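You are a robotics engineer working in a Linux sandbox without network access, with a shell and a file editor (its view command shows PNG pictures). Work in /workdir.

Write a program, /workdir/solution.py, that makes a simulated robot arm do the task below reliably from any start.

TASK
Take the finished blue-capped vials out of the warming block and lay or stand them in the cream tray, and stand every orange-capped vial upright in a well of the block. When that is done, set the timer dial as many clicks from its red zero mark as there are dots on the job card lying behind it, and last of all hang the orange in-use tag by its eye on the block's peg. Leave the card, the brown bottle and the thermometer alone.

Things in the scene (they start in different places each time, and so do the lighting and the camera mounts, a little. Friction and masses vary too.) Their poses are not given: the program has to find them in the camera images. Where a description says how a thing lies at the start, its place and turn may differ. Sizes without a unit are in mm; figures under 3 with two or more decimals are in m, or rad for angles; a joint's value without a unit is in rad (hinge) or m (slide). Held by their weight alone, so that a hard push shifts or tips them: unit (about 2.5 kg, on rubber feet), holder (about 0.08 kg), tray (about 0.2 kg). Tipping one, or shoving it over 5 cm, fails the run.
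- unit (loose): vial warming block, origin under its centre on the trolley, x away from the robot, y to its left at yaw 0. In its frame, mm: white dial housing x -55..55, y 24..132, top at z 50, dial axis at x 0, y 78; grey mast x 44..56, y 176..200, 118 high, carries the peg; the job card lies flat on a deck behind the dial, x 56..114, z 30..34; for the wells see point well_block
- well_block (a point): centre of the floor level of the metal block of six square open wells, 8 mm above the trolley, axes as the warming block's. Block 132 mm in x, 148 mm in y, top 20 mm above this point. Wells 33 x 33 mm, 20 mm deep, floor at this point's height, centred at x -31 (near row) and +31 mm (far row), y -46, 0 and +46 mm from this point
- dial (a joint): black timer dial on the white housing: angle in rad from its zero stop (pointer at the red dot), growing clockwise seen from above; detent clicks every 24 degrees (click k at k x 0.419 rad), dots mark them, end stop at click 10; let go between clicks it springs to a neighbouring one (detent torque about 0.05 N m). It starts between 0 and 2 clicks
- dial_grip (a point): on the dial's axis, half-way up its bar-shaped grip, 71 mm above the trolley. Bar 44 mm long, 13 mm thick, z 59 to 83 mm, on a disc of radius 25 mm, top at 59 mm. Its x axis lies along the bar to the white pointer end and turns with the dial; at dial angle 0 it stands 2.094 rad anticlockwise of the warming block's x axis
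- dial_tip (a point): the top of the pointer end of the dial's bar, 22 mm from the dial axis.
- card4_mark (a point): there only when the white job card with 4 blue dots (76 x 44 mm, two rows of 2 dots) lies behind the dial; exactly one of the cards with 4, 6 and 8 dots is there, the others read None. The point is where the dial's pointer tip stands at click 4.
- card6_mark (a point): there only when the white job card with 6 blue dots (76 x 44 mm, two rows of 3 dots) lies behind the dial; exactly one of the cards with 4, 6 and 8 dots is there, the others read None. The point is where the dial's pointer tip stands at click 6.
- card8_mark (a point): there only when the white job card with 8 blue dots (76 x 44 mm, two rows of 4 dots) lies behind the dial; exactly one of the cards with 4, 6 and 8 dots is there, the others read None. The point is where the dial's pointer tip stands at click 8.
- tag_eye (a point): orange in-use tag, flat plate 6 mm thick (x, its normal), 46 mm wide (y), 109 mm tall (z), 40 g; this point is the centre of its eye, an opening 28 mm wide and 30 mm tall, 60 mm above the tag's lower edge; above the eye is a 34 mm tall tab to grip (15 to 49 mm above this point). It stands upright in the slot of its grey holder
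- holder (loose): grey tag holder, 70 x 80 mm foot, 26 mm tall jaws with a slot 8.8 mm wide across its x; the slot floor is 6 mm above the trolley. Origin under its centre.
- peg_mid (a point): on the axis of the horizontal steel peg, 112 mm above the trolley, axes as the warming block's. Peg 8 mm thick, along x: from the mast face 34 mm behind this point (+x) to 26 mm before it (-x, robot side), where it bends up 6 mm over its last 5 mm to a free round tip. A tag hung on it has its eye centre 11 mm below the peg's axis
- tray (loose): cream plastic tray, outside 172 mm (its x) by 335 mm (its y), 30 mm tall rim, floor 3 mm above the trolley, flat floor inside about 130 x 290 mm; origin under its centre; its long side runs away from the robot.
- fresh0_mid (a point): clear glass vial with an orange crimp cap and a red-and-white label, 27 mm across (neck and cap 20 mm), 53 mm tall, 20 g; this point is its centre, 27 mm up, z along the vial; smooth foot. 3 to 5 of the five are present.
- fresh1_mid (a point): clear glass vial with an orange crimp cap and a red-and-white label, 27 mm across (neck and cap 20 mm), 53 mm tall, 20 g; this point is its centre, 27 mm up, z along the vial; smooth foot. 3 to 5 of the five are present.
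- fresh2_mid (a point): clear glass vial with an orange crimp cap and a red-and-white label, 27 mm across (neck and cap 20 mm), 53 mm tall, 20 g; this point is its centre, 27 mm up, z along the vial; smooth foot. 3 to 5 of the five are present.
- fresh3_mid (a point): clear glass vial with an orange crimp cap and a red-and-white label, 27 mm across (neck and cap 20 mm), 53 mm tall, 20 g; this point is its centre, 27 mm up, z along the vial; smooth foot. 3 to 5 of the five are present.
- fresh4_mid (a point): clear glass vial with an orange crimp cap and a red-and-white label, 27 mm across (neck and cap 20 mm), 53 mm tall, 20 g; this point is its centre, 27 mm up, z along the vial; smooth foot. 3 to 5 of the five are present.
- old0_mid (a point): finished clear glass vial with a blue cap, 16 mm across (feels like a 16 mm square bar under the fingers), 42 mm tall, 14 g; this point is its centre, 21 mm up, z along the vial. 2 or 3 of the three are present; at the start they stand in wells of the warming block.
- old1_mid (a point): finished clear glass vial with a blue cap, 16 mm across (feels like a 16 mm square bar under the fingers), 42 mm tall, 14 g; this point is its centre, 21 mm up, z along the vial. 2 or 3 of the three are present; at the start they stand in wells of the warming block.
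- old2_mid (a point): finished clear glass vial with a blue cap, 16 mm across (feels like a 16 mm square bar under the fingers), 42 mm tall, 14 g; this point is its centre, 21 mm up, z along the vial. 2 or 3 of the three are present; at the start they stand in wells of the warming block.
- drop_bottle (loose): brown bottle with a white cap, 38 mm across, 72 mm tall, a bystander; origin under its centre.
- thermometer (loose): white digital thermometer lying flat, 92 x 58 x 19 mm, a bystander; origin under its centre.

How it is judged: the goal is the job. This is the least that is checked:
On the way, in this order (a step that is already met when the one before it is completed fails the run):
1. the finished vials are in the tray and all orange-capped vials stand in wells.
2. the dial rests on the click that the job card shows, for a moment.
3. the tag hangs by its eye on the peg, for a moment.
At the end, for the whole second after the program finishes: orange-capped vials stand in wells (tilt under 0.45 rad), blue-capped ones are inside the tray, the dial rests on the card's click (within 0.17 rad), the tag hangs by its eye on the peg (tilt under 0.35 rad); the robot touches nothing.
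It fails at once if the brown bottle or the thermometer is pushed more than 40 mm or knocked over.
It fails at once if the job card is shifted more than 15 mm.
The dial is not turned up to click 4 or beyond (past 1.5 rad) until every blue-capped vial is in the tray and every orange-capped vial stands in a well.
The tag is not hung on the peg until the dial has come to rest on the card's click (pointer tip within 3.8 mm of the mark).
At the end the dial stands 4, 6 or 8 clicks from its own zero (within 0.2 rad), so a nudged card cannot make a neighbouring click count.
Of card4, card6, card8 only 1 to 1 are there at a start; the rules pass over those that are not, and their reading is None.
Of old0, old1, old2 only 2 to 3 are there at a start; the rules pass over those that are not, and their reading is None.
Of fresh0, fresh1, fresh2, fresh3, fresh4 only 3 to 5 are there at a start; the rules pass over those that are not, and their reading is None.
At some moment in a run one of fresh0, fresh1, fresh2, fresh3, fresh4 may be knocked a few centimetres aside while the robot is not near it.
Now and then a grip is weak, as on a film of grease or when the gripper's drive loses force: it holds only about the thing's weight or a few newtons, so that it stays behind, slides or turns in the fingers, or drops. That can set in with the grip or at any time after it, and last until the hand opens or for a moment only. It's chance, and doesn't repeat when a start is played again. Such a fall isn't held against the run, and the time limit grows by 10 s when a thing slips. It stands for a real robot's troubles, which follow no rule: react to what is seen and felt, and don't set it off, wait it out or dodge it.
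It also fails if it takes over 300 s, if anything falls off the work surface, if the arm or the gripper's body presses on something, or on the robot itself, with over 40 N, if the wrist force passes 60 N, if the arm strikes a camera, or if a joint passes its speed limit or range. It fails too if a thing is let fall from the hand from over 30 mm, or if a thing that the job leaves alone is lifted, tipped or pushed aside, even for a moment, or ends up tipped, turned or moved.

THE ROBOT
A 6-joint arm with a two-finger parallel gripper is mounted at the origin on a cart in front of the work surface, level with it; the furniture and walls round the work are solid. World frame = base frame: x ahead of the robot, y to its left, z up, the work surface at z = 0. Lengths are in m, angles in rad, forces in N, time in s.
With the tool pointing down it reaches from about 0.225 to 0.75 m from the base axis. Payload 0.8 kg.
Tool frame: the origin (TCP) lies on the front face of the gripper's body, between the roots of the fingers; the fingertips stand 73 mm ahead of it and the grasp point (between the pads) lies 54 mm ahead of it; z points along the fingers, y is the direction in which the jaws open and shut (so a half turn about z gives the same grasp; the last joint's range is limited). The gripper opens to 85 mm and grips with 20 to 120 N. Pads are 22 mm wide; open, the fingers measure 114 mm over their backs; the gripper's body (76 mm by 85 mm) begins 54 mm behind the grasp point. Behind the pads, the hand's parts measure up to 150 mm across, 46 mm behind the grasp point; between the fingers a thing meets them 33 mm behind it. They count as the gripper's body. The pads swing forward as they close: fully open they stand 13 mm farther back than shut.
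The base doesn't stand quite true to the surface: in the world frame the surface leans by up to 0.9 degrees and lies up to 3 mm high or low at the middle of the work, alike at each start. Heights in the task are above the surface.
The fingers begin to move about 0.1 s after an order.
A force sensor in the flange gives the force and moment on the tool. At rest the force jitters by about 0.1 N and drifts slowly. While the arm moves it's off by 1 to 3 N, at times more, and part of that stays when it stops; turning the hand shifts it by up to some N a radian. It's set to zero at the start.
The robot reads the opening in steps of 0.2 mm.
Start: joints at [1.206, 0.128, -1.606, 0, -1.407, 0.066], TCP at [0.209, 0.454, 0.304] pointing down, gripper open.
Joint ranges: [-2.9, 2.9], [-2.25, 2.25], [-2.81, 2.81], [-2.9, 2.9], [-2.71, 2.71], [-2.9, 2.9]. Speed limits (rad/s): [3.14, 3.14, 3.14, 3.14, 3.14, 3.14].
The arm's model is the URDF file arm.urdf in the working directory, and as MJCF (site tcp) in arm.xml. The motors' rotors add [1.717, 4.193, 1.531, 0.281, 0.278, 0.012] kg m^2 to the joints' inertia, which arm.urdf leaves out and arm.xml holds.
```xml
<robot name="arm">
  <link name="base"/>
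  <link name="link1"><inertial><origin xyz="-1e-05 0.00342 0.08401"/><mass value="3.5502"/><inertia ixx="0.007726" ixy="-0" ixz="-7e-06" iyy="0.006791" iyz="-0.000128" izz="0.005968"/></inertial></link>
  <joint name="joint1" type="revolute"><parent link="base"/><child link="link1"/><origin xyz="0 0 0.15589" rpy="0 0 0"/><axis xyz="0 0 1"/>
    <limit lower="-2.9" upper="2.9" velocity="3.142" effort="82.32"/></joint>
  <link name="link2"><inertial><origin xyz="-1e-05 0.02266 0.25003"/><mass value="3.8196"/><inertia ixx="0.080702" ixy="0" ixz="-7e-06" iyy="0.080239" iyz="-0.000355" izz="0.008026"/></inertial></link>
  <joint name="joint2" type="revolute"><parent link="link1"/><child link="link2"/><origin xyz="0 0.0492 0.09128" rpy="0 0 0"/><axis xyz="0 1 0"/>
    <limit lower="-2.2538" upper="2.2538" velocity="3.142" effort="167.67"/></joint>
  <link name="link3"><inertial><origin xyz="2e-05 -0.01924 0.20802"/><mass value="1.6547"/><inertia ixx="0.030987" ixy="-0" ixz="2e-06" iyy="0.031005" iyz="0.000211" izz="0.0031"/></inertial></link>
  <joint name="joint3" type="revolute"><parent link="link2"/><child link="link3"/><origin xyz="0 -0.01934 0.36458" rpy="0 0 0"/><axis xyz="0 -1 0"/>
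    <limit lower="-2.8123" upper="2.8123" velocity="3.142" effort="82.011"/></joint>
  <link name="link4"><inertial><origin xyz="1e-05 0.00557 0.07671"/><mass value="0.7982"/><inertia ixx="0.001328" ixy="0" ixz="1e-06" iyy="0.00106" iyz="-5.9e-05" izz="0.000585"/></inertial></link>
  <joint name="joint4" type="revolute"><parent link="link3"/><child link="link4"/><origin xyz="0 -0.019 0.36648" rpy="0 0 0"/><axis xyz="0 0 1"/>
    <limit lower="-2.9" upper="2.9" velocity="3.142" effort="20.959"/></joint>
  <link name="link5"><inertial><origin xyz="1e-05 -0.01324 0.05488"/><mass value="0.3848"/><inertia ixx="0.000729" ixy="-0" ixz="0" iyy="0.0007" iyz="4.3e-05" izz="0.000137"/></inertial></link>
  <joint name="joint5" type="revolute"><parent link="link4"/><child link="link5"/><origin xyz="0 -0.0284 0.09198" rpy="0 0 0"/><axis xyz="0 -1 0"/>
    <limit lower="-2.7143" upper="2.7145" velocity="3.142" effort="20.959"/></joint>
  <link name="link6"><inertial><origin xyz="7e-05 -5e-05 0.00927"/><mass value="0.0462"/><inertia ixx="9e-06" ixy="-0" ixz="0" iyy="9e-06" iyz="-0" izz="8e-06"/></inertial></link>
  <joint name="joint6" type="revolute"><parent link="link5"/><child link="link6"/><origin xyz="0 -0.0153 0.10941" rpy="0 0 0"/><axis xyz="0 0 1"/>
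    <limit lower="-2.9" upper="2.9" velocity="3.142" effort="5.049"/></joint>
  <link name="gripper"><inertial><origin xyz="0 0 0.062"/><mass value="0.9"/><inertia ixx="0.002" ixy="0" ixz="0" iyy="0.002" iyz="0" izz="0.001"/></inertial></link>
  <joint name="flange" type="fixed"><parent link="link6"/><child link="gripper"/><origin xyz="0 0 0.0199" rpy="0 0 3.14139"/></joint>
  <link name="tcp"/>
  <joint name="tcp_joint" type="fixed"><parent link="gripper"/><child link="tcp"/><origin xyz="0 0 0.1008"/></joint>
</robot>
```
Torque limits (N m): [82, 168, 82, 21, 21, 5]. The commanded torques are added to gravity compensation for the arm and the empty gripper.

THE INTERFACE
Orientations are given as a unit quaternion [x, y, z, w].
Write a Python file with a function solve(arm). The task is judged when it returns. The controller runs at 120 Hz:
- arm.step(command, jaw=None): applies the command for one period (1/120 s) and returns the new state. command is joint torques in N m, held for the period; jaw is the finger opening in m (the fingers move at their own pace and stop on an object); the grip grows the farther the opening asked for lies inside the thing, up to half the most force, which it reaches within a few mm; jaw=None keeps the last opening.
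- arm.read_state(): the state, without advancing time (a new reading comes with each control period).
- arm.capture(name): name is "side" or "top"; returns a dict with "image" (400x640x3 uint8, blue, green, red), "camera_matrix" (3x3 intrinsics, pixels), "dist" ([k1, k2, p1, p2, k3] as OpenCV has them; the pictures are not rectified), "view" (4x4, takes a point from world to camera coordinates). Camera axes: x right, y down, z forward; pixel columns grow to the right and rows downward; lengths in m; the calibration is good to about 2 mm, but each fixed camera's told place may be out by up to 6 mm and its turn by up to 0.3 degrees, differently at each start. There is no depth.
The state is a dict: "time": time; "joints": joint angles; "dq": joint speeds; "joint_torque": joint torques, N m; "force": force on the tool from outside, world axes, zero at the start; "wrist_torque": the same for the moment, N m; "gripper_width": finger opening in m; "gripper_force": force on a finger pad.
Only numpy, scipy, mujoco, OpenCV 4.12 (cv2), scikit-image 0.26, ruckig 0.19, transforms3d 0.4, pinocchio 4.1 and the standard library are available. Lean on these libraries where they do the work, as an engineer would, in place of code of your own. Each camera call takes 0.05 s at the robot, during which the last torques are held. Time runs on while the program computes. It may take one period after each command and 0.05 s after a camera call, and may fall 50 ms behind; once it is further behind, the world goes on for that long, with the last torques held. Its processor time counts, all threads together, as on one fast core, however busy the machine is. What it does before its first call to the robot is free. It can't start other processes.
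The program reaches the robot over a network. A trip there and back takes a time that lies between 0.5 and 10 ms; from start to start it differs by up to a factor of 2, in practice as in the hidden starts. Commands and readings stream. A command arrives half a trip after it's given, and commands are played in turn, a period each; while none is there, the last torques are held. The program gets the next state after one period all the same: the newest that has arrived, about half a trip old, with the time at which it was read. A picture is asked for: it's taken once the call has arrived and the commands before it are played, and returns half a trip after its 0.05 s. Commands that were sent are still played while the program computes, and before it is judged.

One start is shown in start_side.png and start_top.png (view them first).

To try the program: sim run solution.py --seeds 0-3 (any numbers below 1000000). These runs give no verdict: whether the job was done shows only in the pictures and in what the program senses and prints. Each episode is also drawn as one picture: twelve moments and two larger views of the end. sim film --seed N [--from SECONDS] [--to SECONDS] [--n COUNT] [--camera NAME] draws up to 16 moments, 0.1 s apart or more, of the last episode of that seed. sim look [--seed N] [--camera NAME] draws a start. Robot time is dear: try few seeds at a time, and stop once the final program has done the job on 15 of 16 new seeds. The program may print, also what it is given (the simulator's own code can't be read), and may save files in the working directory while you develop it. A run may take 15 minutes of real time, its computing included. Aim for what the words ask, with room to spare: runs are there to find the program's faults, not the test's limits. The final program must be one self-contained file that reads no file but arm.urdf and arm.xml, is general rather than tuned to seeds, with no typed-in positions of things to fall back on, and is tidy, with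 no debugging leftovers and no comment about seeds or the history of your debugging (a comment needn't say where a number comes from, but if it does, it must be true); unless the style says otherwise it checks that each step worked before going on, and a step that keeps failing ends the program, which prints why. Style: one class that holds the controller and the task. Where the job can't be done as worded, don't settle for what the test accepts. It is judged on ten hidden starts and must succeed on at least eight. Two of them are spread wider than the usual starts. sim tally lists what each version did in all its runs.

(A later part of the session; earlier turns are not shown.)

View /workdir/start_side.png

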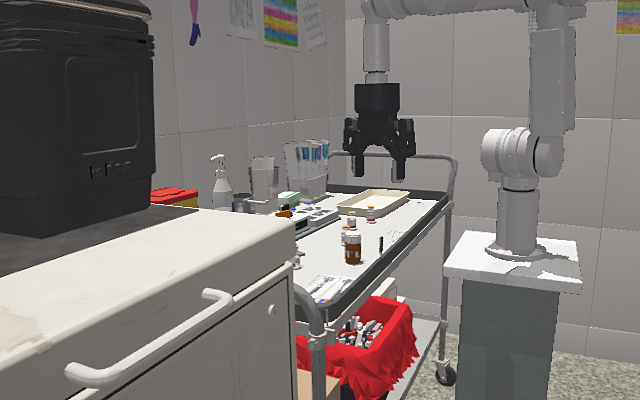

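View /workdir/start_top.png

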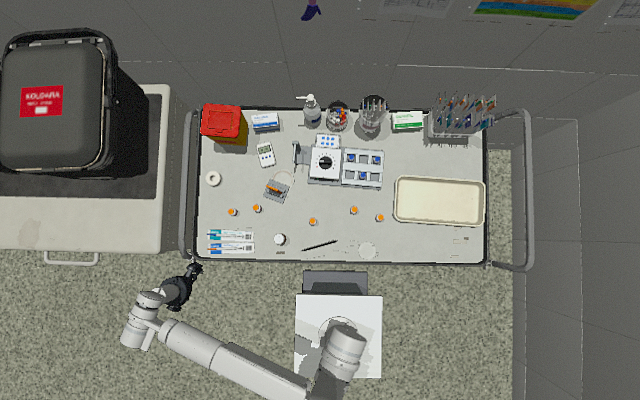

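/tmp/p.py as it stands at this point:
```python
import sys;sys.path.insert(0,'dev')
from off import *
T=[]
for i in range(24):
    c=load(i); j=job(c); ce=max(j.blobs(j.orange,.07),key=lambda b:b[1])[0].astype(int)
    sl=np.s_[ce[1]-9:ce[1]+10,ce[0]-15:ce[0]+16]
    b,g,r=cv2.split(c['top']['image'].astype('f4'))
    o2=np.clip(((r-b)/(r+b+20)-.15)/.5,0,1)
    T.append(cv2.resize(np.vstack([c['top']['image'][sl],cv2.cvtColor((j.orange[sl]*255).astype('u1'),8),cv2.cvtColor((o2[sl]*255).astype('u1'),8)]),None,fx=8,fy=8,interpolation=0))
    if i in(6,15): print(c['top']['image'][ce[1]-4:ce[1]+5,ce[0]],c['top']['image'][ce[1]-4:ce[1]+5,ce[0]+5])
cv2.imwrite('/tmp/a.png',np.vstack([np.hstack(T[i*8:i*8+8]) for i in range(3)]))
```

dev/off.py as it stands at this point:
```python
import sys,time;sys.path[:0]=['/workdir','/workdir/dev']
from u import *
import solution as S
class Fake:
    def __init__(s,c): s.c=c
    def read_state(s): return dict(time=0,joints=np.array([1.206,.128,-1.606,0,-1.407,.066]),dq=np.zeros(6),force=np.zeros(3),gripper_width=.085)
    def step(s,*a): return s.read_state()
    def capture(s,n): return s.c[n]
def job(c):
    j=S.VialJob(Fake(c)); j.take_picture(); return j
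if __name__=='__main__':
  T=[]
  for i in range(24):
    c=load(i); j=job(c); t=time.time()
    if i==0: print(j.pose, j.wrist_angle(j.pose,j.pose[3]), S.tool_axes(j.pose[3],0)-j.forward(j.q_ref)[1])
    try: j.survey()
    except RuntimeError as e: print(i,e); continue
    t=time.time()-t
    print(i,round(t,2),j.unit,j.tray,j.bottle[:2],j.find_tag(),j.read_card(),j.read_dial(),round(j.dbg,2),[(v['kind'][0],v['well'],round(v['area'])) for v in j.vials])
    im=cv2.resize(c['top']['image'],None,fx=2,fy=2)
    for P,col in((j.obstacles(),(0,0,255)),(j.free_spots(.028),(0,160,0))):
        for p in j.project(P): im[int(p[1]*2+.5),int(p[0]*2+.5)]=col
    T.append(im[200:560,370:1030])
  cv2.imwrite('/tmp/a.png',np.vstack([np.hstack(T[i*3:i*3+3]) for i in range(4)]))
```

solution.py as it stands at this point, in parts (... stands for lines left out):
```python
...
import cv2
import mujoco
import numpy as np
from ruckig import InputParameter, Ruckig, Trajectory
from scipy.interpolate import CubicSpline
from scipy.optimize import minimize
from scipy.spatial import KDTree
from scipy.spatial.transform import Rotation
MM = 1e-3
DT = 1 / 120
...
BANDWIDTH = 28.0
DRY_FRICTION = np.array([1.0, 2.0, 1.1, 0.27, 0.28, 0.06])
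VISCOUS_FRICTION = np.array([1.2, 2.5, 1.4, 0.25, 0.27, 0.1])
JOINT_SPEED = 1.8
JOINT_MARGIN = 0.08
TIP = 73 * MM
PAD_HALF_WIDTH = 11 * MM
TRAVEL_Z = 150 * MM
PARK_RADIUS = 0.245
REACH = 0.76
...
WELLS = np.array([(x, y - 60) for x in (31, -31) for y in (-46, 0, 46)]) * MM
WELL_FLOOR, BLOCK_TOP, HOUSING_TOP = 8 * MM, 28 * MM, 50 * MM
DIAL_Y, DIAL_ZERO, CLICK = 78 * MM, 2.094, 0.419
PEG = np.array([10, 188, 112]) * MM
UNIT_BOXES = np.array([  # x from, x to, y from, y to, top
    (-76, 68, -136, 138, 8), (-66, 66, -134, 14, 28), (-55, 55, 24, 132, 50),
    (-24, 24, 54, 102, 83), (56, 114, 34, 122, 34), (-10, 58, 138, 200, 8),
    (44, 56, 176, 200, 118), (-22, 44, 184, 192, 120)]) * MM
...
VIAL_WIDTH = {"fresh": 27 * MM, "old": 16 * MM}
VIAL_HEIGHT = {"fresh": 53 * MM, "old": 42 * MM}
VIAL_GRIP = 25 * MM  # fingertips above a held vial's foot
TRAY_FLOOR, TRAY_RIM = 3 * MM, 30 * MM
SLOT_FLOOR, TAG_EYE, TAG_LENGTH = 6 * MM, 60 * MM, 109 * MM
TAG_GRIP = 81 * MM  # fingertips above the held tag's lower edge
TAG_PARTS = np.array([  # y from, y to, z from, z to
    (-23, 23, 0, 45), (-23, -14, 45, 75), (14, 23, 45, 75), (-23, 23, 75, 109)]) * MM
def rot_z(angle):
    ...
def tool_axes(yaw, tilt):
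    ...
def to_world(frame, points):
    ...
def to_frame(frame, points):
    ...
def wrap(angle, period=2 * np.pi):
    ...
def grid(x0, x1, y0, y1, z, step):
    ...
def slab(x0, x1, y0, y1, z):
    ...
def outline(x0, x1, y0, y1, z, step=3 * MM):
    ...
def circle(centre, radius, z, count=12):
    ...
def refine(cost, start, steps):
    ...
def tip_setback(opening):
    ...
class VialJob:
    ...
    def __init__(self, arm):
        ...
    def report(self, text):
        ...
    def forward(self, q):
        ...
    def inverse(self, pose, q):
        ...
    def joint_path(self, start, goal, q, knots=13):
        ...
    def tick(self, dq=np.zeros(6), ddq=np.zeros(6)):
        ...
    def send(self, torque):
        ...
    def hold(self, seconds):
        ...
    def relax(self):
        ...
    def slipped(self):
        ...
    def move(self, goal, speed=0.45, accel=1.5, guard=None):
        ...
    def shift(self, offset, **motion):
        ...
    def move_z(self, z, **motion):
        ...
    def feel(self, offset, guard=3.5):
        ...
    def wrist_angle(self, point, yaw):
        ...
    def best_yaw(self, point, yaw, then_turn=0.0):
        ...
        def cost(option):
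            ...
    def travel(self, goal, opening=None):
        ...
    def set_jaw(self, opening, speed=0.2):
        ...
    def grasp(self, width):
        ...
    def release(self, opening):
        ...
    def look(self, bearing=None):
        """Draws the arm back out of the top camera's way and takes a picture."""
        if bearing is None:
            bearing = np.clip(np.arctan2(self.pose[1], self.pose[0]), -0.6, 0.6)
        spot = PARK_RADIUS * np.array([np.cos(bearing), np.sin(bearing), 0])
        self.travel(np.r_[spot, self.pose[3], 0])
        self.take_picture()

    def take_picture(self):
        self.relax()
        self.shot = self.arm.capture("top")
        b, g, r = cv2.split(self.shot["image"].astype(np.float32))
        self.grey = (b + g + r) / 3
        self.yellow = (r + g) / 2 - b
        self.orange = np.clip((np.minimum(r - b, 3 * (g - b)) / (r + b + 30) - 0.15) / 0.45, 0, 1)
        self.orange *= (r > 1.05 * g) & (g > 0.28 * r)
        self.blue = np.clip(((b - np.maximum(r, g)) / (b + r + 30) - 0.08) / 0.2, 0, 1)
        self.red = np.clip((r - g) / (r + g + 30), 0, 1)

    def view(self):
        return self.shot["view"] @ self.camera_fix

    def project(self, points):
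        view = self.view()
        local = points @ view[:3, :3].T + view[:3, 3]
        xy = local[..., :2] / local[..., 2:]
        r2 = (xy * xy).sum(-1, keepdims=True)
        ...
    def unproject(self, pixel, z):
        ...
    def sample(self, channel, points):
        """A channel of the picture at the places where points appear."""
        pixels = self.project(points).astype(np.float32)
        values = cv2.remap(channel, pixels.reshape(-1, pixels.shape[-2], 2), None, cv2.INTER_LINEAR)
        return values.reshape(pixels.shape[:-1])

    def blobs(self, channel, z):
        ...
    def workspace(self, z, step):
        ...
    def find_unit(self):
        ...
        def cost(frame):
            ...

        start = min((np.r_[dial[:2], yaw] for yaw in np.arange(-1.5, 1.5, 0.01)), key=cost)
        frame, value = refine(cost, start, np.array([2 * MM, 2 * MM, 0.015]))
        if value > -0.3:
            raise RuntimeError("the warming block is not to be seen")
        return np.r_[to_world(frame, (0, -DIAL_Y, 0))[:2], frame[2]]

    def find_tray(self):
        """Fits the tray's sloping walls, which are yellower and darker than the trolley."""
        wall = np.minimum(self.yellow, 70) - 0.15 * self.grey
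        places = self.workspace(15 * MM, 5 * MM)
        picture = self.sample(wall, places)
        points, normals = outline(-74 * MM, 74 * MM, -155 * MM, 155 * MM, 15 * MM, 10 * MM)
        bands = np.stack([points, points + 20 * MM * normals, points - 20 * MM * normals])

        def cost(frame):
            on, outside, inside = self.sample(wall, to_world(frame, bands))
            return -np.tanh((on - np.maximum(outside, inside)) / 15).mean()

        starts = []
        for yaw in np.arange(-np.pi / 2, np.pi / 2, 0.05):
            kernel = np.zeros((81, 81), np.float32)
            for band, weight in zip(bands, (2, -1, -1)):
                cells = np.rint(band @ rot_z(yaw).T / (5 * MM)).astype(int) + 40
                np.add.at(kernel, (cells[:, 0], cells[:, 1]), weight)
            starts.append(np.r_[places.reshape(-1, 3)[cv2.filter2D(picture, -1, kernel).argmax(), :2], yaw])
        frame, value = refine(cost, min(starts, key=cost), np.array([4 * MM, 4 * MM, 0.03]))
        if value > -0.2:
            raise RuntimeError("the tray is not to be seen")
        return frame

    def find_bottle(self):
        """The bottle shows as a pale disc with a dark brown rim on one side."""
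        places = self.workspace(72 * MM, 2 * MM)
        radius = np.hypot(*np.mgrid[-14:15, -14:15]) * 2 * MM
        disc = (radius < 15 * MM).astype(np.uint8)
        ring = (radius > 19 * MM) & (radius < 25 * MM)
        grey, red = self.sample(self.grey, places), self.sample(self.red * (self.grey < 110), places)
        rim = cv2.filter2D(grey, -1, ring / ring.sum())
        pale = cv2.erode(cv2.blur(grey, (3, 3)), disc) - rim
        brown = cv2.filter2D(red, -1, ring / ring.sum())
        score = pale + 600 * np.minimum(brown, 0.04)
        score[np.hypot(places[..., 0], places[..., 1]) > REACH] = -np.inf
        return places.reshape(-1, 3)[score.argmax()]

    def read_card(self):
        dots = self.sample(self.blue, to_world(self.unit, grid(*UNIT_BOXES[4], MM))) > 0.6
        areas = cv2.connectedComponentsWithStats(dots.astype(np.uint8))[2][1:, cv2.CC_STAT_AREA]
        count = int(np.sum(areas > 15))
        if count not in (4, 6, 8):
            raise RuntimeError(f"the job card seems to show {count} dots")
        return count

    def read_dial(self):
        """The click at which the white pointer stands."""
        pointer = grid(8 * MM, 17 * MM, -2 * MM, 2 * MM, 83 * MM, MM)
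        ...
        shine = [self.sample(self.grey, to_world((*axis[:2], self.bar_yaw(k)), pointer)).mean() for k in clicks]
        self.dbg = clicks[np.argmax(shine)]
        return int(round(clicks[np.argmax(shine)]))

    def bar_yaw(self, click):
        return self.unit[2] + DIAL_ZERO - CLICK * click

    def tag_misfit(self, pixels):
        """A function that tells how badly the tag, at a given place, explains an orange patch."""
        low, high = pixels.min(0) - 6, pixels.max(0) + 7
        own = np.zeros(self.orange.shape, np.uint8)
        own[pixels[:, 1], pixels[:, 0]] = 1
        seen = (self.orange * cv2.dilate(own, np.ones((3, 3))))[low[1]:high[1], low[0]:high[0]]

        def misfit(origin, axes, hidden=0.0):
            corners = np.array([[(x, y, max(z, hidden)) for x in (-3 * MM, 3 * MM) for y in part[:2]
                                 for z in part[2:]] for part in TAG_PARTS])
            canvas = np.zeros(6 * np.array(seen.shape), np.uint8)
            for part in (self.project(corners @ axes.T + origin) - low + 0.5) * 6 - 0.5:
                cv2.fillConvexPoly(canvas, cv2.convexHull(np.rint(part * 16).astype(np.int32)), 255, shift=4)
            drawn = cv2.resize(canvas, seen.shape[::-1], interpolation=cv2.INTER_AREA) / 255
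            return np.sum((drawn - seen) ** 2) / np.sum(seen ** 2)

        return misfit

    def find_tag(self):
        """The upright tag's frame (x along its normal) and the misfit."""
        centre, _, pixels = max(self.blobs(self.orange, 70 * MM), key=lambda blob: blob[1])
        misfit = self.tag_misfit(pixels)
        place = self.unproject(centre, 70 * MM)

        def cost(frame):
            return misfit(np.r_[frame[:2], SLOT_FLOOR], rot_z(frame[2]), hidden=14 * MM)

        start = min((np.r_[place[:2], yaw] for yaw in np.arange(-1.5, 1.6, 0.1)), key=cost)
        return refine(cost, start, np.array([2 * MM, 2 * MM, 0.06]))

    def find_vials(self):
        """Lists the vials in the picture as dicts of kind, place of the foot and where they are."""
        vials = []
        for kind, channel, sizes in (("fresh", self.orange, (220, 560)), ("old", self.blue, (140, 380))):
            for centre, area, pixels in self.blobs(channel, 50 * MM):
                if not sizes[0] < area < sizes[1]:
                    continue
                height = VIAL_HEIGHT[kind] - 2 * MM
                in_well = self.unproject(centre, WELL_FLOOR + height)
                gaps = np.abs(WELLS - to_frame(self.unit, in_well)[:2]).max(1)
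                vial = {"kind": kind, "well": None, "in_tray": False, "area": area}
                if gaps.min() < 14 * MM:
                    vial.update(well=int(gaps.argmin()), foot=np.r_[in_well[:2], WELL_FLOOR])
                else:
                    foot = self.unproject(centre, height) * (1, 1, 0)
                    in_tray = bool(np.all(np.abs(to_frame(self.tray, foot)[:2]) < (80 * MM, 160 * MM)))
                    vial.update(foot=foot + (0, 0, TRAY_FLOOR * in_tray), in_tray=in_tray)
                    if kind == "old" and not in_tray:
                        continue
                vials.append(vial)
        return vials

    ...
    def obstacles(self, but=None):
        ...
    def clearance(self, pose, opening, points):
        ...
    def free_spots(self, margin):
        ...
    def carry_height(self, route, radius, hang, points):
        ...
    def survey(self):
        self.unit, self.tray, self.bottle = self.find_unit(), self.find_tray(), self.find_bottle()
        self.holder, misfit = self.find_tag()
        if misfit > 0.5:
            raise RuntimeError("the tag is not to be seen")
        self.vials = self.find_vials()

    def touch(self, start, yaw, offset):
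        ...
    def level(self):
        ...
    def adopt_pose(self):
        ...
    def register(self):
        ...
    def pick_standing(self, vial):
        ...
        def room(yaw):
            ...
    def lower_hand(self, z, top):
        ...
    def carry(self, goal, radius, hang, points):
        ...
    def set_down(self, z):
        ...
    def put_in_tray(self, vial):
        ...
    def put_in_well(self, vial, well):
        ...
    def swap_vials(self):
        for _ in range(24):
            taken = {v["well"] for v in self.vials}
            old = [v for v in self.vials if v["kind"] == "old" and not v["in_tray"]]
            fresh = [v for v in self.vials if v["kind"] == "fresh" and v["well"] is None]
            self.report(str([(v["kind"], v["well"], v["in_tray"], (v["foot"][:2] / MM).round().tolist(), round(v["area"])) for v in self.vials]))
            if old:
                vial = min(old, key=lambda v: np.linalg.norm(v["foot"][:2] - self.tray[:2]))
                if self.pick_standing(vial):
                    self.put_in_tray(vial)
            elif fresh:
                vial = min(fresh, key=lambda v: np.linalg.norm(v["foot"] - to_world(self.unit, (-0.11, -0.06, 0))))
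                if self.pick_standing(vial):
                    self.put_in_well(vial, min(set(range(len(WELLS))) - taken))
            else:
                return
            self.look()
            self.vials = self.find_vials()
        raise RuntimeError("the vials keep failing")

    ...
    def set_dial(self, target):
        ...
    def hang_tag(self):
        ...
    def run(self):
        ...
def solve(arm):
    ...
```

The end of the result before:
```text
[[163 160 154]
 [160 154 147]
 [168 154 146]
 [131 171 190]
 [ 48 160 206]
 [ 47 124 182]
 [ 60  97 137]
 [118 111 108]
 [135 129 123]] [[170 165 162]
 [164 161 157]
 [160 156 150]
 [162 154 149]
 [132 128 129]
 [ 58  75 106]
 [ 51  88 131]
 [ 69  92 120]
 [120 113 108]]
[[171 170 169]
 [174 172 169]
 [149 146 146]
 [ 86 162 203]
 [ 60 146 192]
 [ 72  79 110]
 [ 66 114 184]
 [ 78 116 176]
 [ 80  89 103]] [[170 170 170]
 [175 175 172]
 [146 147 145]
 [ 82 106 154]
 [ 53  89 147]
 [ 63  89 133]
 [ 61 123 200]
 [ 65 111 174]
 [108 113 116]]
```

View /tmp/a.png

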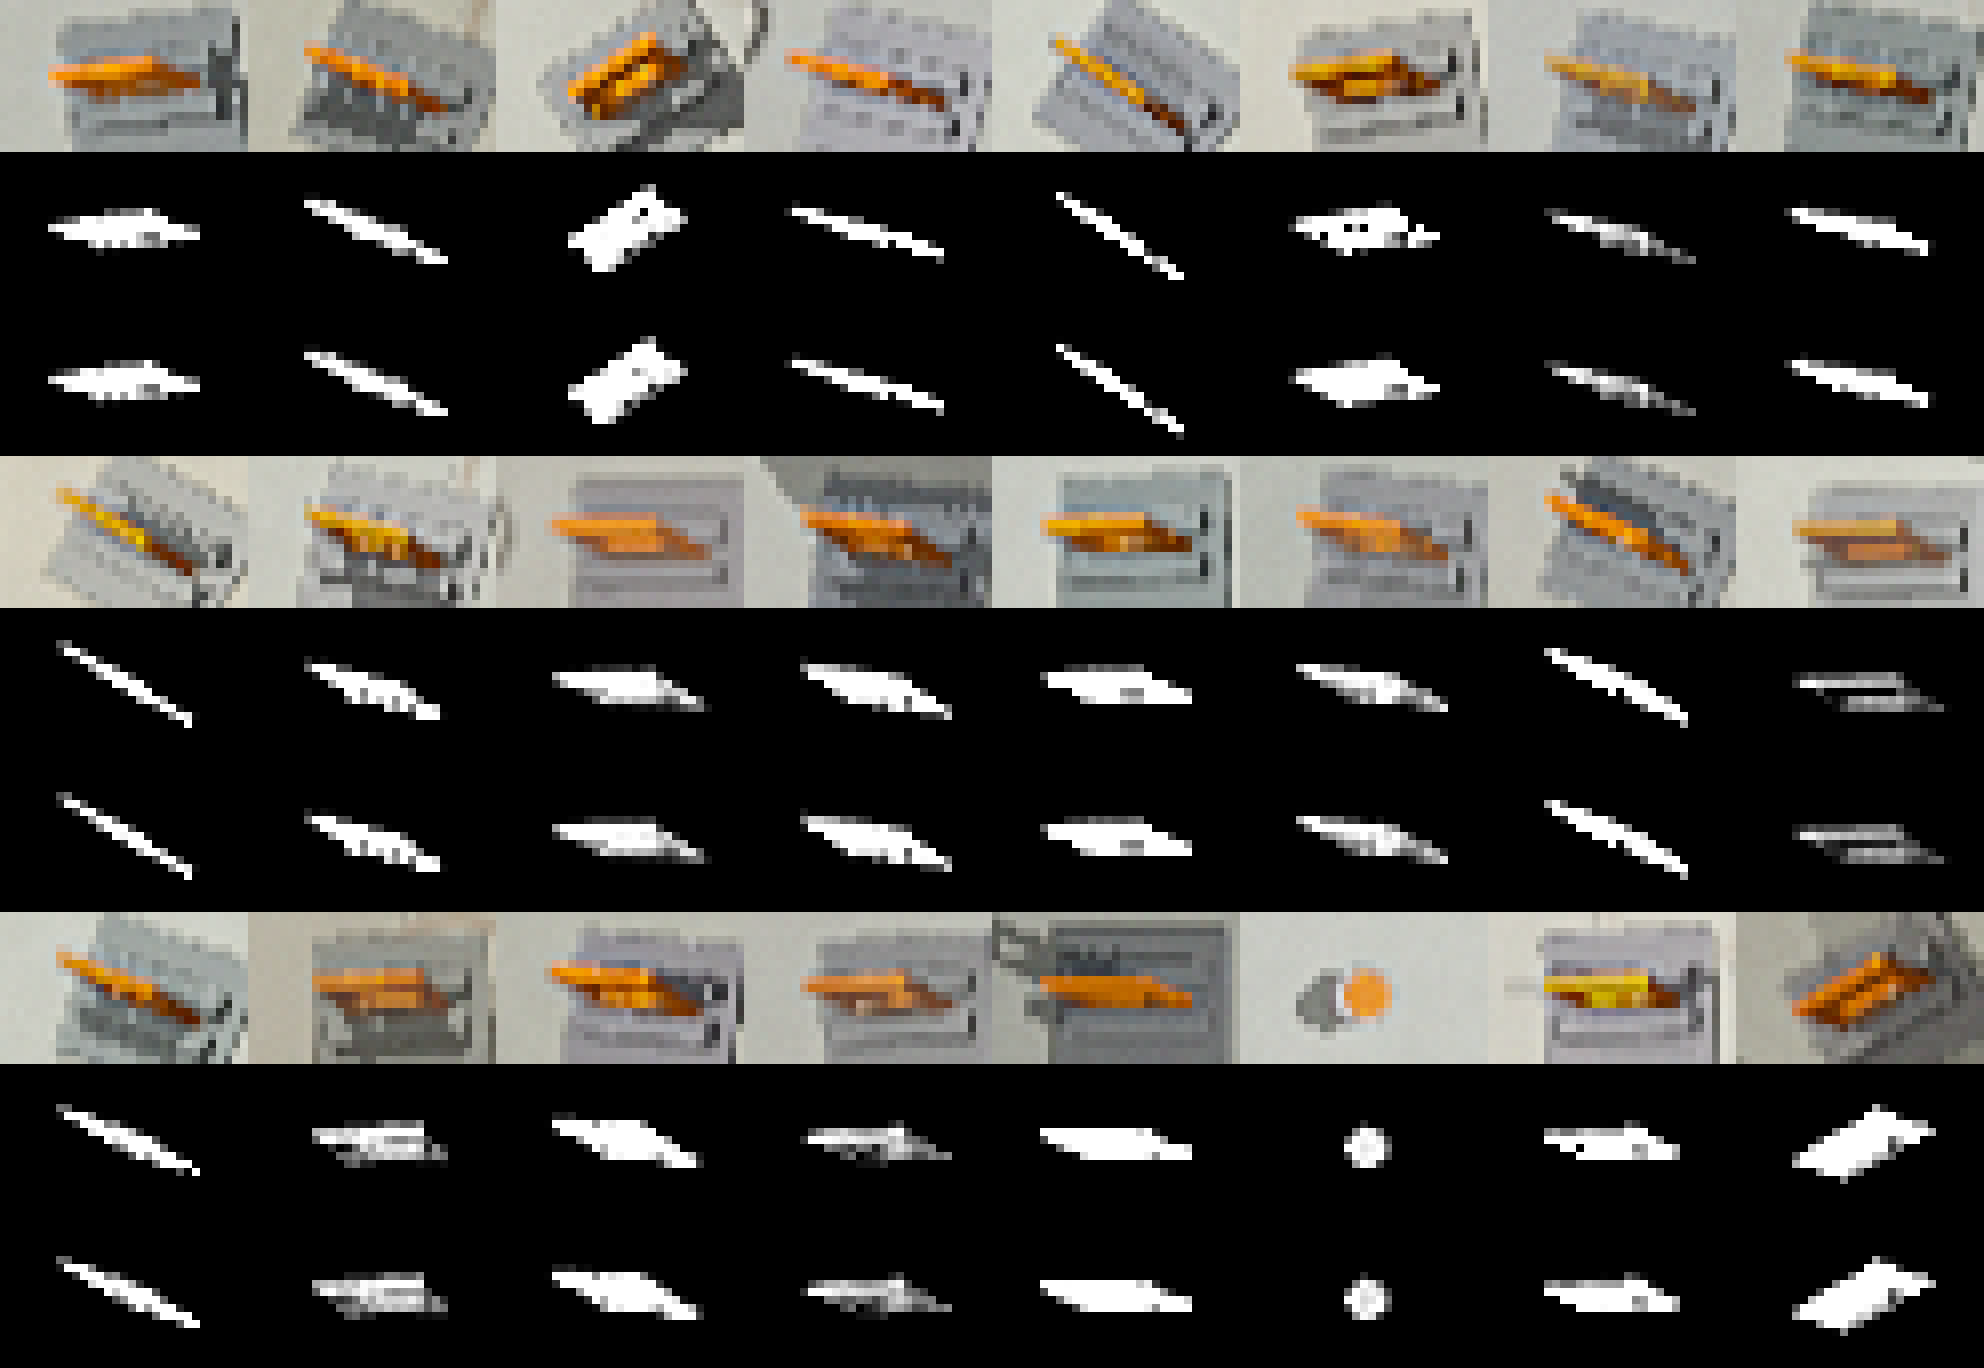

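```bash
cd /workdir; cat > /tmp/ed.py <<'E'
import re
def sub(a,b,cnt=1):
    s=open('/workdir/solution.py').read(); assert s.count(a)>=1,a; open('/workdir/solution.py','w').write(s.replace(a,b) if cnt==0 else s.replace(a,b,cnt))
def method(name,new):
    s=open('/workdir/solution.py').read()
    m=re.search(r'    def '+name+r'\(.*?(?=\n    def |\n    # -----|\n\ndef )',s,re.S); assert m,name
    open('/workdir/solution.py','w').write(s[:m.start()]+new.strip('\n')+'\n'+s[m.end():] if new.strip() else s[:m.start()]+s[m.end()+1:])
E
cat > /tmp/p.py <<'E'
from ed import *
method('take_picture','''
    def take_picture(self):
        """Takes a top picture, balances its white on the trolley and splits it into colour channels."""
        self.relax()
        self.shot = self.arm.capture("top")
        image = self.shot["image"].astype(np.float32)
        trolley = np.median(self.sample(image, self.workspace(0.0, 20 * MM)), axis=(0, 1))
        self.image = image * (190 / trolley)
        b, g, r = cv2.split(self.image)
        self.grey = (b + g + r) / 3
        self.warmth = (r - b) / (r + b + 30)
        self.orange = np.maximum(self.warmth, 0) * ((r > g) & (g - b > 0.12 * (r - b)))
        self.blue = np.maximum(b - np.maximum(r, g), 0) / (b + r + 30)
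''')
sub("return values.reshape(pixels.shape[:-1])","return values.reshape(pixels.shape[:-1] + channel.shape[2:])")
method('blobs','''
    def blobs(self, channel, floor):
        """Patches within reach where a colour channel exceeds floor."""
        count, labels = cv2.connectedComponents((channel > floor).astype(np.uint8))
        rows, columns = np.nonzero(labels)
        names, found = labels[rows, columns], []
        for label in range(1, count):
            pixels = np.c_[columns[names == label], rows[names == label]]
            values = channel[pixels[:, 1], pixels[:, 0]]
            if len(values) < 3 or values.max() < 1.7 * floor:
                continue
            full = np.percentile(values, 75)
            weights = np.minimum(values / full, 1)
            centre = np.average(pixels, axis=0, weights=weights)
            point = self.unproject(centre, 50 * MM)
            if point[0] > PARK_RADIUS and np.hypot(*point[:2]) < REACH:
                scale = np.linalg.norm(self.unproject(centre + (1, 0), 50 * MM) - point)
                spread, axes = np.linalg.eigh(np.cov(pixels.T, aweights=weights, bias=True))
                found.append({"centre": centre, "pixels": pixels, "full": full,
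                              "area": weights.sum() * scale ** 2,
                              "size": 4 * scale * np.sqrt(np.maximum(spread, 0))})
        return found
''')
method('find_tray','''
    def find_tray(self):
        """Fits the tray's sloping walls, which are warmer in colour than the trolley round them."""
        wall = np.clip(self.warmth, 0, 0.1)
        places = self.workspace(20 * MM, 5 * MM)
        picture = self.sample(wall, places)
        points, normals = outline(-76 * MM, 76 * MM, -157 * MM, 157 * MM, 20 * MM, 10 * MM)
        bands = np.stack([points, points + 15 * MM * normals, points - 20 * MM * normals])
        weights = np.array([1.0, -0.75, -0.25])

        def cost(frame):
            return -np.tanh(weights @ self.sample(wall, to_world(frame, bands)) / 0.04).mean()

        starts = []
        for yaw in np.arange(-np.pi / 2, np.pi / 2, 0.05):
            kernel = np.zeros((81, 81), np.float32)
            for band, weight in zip(bands, weights):
                cells = np.rint(band @ rot_z(yaw).T / (5 * MM)).astype(int) + 40
                np.add.at(kernel, (cells[:, 0], cells[:, 1]), weight)
            starts.append(np.r_[places.reshape(-1, 3)[cv2.filter2D(picture, -1, kernel).argmax(), :2], yaw])
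        frame, value = refine(cost, min(starts, key=cost), np.array([4 * MM, 4 * MM, 0.03]))
        self.dbg2 = value
        if value > -0.25:
            raise RuntimeError("the tray is not to be seen")
        return frame
''')
method('find_bottle','''
    def find_bottle(self):
        """From above the bottle is a pale disc with a darker rim all round, brown on one side."""
        places = self.workspace(72 * MM, 2 * MM)
        grey = self.sample(self.grey, places)
        brown = self.sample(self.warmth * (self.grey < 130), places)
        disc = (np.hypot(*np.mgrid[-7:8, -7:8]) < 7).astype(np.uint8)
        pale = cv2.erode(grey, disc)
        tinted = cv2.dilate(np.abs(self.sample(self.warmth, places)), disc) > 0.15
        darker, browner = np.zeros_like(grey), np.zeros_like(grey)
        for dx, dy, _ in circle((0, 0), 1, 0, 16):
            steps = [(-round(dx * r), -round(dy * r)) for r in (9, 10, 11, 12)]
            darker += np.tanh((pale - np.min([np.roll(grey, step, (0, 1)) for step in steps], 0)) / 30)
            browner += np.minimum(np.max([np.roll(brown, step, (0, 1)) for step in steps], 0), 0.25)
        score = darker / 16 + np.minimum(browner, 0.8)
        score[tinted | (pale < 150) | (np.hypot(places[..., 0], places[..., 1]) > REACH)] = -1
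        best = places.reshape(-1, 3)[score.argmax()]
        self.dbg3 = score.max(), score[np.linalg.norm(places - best, axis=-1) > .03].max()
        return best
''')
sub("MM))) > 0.6","MM))) > 0.17")
method('tag_misfit','''
    def tag_misfit(self, blob):
        """A function that tells how badly the tag, at a given place, explains an orange patch."""
        pixels = blob["pixels"]
        low, high = pixels.min(0) - 6, pixels.max(0) + 7
        own = np.zeros(self.orange.shape, np.uint8)
        own[pixels[:, 1], pixels[:, 0]] = 1
        seen = np.minimum(self.orange / (0.8 * blob["full"]), 1) * cv2.dilate(own, np.ones((3, 3)))
        seen = seen[low[1]:high[1], low[0]:high[0]]

        def misfit(origin, axes, hidden=0.0):
            corners = np.array([[(x, y, max(z, hidden)) for x in (-3 * MM, 3 * MM) for y in part[:2]
                                 for z in part[2:]] for part in TAG_PARTS])
            canvas = np.zeros(8 * np.array(seen.shape), np.uint8)
            for part in (self.project(corners @ axes.T + origin) - low + 0.5) * 8 - 0.5:
                cv2.fillConvexPoly(canvas, cv2.convexHull(np.rint(part * 16).astype(np.int32)), 255, shift=4)
            drawn = cv2.resize(canvas, seen.shape[::-1], interpolation=cv2.INTER_AREA) / 255
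            self.dbg4 = drawn, seen
            return np.sum((drawn - seen) ** 2) / np.sum(seen ** 2)

        return misfit
''')
sub('''        centre, _, pixels = max(self.blobs(self.orange, 70 * MM), key=lambda blob: blob[1])
        misfit = self.tag_misfit(pixels)
        place = self.unproject(centre, 70 * MM)
''','''        blob = max(self.blobs(self.orange, 0.18), key=lambda blob: blob["size"][1] * blob["area"])
        misfit = self.tag_misfit(blob)
        place = self.unproject(blob["centre"], 70 * MM)
''')
sub('''        for kind, channel, sizes in (("fresh", self.orange, (220, 560)), ("old", self.blue, (140, 380))):
            for centre, area, pixels in self.blobs(channel, 50 * MM):
                if not sizes[0] < area < sizes[1]:
                    continue
''','''        for kind, channel, floor, sizes in (("fresh", self.orange, 0.18, (16, 27)), ("old", self.blue, 0.1, (13, 24))):
            for blob in self.blobs(channel, floor):
                centre, area = blob["centre"], blob["size"] / MM
                if not (sizes[0] < area[0] and area[1] < sizes[1]):
                    continue
''')
sub('round(v["area"])','v["area"].round().tolist()')
E
PYTHONPATH=/tmp python /tmp/p.py
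sed -i "s/j.find_tag(),j.read_card/j.find_tag()[0],np.round([j.find_tag()[1],j.dbg2,*j.dbg3],2),j.read_card/; s/(v\['kind'\]\[0\],v\['well'\],round(v\['area'\]))/v['kind'][0]+str(v['area'].round().astype(int))/; s/T.append(im\[200:560,370:1030\])/T.append(im[200:560,370:1030]); T[-1][-120:,-400:]=cv2.resize(np.hstack(j.dbg4)*255.,(400,120),interpolation=0)[...,None]/; s/for i in range(4)\]/for i in range(4,8)]/" dev/off.py; python dev/off.py
```

View /tmp/a.png

```text
[ 0.2087  0.4545  0.2312 -0.4306  0.    ] 9.183004647095316e-05 [[ 0.      0.     -0.0002]
 [ 0.     -0.     -0.0006]
 [-0.0006  0.     -0.    ]]
0 0.49 [0.613  0.0028 0.0278] [ 0.5137 -0.3679 -0.0364] [0.3648 0.26  ] [0.507  0.3488 0.0568] [ 0.12 -0.8   1.73  0.93] 8 0 0.1 ['f[19 21]', 'f[18 20]', 'f[19 19]', 'o[17 18]', 'o[17 18]', 'o[17 19]']
1 0.45 [0.619  0.0014 0.0843] [ 0.5664 -0.348   0.0558] [0.3209 0.268 ] [ 0.541   0.2933 -0.4149] [ 0.12 -0.86  1.74  1.13] 6 2 2.1 ['f[18 19]', 'f[18 20]', 'f[18 20]', 'o[17 19]', 'o[17 18]']
2 0.45 [ 0.6207  0.0073 -0.0213] [ 0.5705 -0.3083  0.002 ] [0.3448 0.246 ] [0.5589 0.2495 0.5437] [ 0.12 -0.85  1.66  0.92] 8 1 0.8 ['f[18 19]', 'f[19 19]', 'f[19 20]', 'o[17 18]', 'o[18 19]', 'o[17 18]']
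3 0.44 [ 0.5748 -0.0358  0.0367] [ 0.5139 -0.3647  0.0275] [0.3468 0.252 ] [ 0.5339  0.3796 -0.2901] [ 0.2  -0.78  1.65  0.98] 8 2 1.9 ['f[18 19]', 'f[19 19]', 'f[18 20]', 'f[18 19]', 'o[17 18]', 'o[16 18]']
4 0.42 [ 0.574  -0.0199 -0.029 ] [ 0.5192 -0.3483  0.0109] [0.3548 0.252 ] [ 0.5589  0.2988 -0.6304] [ 0.09 -0.93  1.37  1.15] 8 2 1.9 ['f[19 19]', 'f[18 20]', 'f[18 20]', 'f[19 19]', 'o[17 19]', 'o[17 19]']
5 0.41 [ 0.6156 -0.0194 -0.0099] [ 0.5832 -0.3528 -0.0107] [0.3448 0.27  ] [0.5498 0.3644 0.0303] [ 0.15 -0.93  1.37  1.01] 8 2 2.1 ['f[18 20]', 'f[19 20]', 'f[18 20]', 'f[18 19]', 'f[18 18]', 'o[18 18]', 'o[18 19]']
6 0.29 [ 0.6176  0.0131 -0.0903] [ 0.561  -0.3546 -0.0233] [0.3308 0.26  ] [ 0.5342  0.3357 -0.2529] [ 0.18 -0.89  1.35  0.78] 4 2 2.0 ['f[20 20]', 'f[19 20]', 'f[19 19]', 'o[17 18]', 'o[17 18]']
7 0.31 [ 0.6318 -0.0174  0.0474] [ 0.5168 -0.3544 -0.0377] [0.3807 0.2   ] [ 0.5228  0.2934 -0.2484] [ 0.16 -0.91  1.43  0.9 ] 4 0 0.1 ['f[19 20]', 'f[19 20]', 'f[19 19]', 'o[18 19]', 'o[18 18]']
8 0.38 [0.6074 0.0197 0.1072] [ 0.5512 -0.3541  0.0632] [0.3548 0.266 ] [ 0.5565  0.3629 -0.5659] [ 0.1  -0.95  1.44  1.03] 6 1 1.0 ['f[19 19]', 'f[19 19]', 'f[19 19]', 'o[18 19]', 'o[17 18]', 'o[17 19]']
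9 0.3 [ 0.6081  0.027  -0.1386] [ 0.5716 -0.3178 -0.0403] [0.3608 0.212 ] [ 0.5451  0.2864 -0.297 ] [ 0.16 -0.92  1.5   0.85] 4 2 2.1 ['f[18 20]', 'f[18 19]', 'f[18 19]', 'o[17 20]', 'o[17 20]', 'o[16 19]']
10 0.39 [ 0.6044  0.0266 -0.109 ] [ 0.5165 -0.3369 -0.0658] [0.3528 0.256 ] [ 0.5601  0.3824 -0.0896] [ 0.1  -0.84  1.75  1.02] 8 1 1.1 ['f[18 19]', 'f[19 21]', 'f[20 21]', 'o[17 19]', 'o[16 19]', 'o[17 17]']
11 0.33 [ 0.5866 -0.0235 -0.0587] [ 0.4954 -0.3674  0.0259] [0.3169 0.246 ] [ 0.5429  0.3109 -0.1751] [ 0.09 -0.79  1.68  1.02] 8 2 2.1 ['f[18 19]', 'f[18 19]', 'f[18 20]', 'f[18 20]', 'f[19 20]', 'o[17 19]', 'o[17 19]', 'o[17 19]']
12 0.36 [ 0.5985 -0.0166  0.0406] [ 0.5509 -0.3499 -0.0589] [0.3368 0.226 ] [0.5139 0.3366 0.0183] [ 0.09 -0.89  1.61  0.96] 6 2 1.8 ['f[18 20]', 'f[18 19]', 'f[18 20]', 'f[18 19]', 'o[17 20]', 'o[18 19]']
13 0.34 [ 0.5981 -0.0095 -0.0834] [ 0.5433 -0.3694 -0.0086] [0.3568 0.234 ] [ 0.5662  0.3341 -0.1872] [ 0.09 -0.78  1.63  0.88] 4 1 1.0 ['f[19 20]', 'f[19 21]', 'f[19 20]', 'o[17 19]', 'o[17 18]']
14 0.31 [0.6056 0.0007 0.0169] [ 0.5735 -0.3445 -0.0045] [0.3308 0.22  ] [ 0.5438  0.325  -0.434 ] [ 0.07 -0.83  1.74  0.99] 8 2 2.2 ['f[19 20]', 'f[18 19]', 'f[20 20]', 'o[17 19]', 'o[17 18]', 'o[16 18]']
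15 0.39 [ 0.6087 -0.0278  0.052 ] [ 0.5196 -0.3626  0.0302] [0.3548 0.244 ] [ 0.5591  0.341  -0.0476] [ 0.25 -0.89  1.29  0.95] 8 2 2.1 ['f[18 20]', 'f[18 20]', 'f[19 21]', 'f[19 20]', 'o[17 17]', 'o[16 19]']
16 0.43 [ 0.5599  0.0101 -0.0649] [ 0.4864 -0.3548 -0.0162] [0.3169 0.23  ] [ 0.5584  0.3416 -0.4158] [ 0.15 -0.92  1.71  0.81] 6 2 2.0 ['f[19 20]', 'f[19 20]', 'f[18 18]', 'f[18 19]', 'o[17 18]', 'o[18 18]', 'o[17 19]']
17 0.45 [ 0.5913 -0.0236  0.1384] [ 0.4947 -0.3674  0.0202] [0.3308 0.228 ] [ 0.557   0.2474 -0.0043] [ 0.13 -0.88  1.53  1.01] 6 2 2.0 ['f[19 20]', 'f[19 20]', 'f[19 20]', 'o[17 20]', 'o[17 18]', 'o[17 19]']
18 0.47 [0.6188 0.0187 0.0517] [ 0.5529 -0.3614 -0.0594] [0.3448 0.266 ] [ 0.5656  0.3517 -0.1775] [ 0.12 -0.85  1.76  1.1 ] 6 1 1.1 ['f[19 20]', 'f[19 20]', 'f[18 19]', 'f[18 19]', 'o[17 19]', 'o[17 18]', 'o[18 18]']
19 0.45 [ 0.5886  0.0162 -0.1513] [ 0.5271 -0.326   0.0064] [0.3628 0.26  ] [ 0.5337  0.3501 -0.0235] [ 0.15 -0.88  1.56  0.83] 4 2 2.0 ['f[19 20]', 'f[19 20]', 'f[18 21]', 'o[17 19]', 'o[17 18]']
20 0.44 [ 0.5871  0.0077 -0.1206] [ 0.5645 -0.3518 -0.0423] [0.3468 0.266 ] [ 0.507  0.324 -0.039] [ 0.02 -0.71  1.77  1.04] 4 2 2.1 ['f[18 20]', 'f[19 21]', 'f[19 19]', 'f[20 21]', 'o[17 19]', 'o[17 18]', 'o[18 19]']
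21 0.36 [ 0.6141 -0.0293  0.0173] [ 0.5609 -0.3589 -0.0166] [0.3688 0.238 ] [ 0.5237  0.2554 -0.4898] [ 0.08 -0.83  1.48  1.03] 6 1 1.2 ['f[18 21]', 'f[20 22]', 'f[19 20]', 'f[19 19]', 'f[18 21]', 'o[18 18]', 'o[19 19]', 'o[18 19]']
22 0.37 [ 0.6219 -0.019   0.0549] [ 0.5673 -0.3478  0.0476] [0.3388 0.222 ] [0.5171 0.2394 0.0077] [ 0.11 -0.94  1.54  0.94] 6 2 2.0 ['f[19 19]', 'f[19 20]', 'f[18 18]', 'o[18 19]', 'o[18 19]', 'o[17 19]']
23 0.43 [ 0.5921 -0.0248 -0.1281] [ 0.5518 -0.3732 -0.0039] [0.3368 0.26  ] [0.4661 0.3509 0.4699] [ 0.1  -0.84  1.73  0.96] 8 1 1.2 ['f[19 19]', 'f[18 20]', 'f[19 20]', 'f[19 21]', 'f[19 19]', 'o[17 18]', 'o[18 18]']
```

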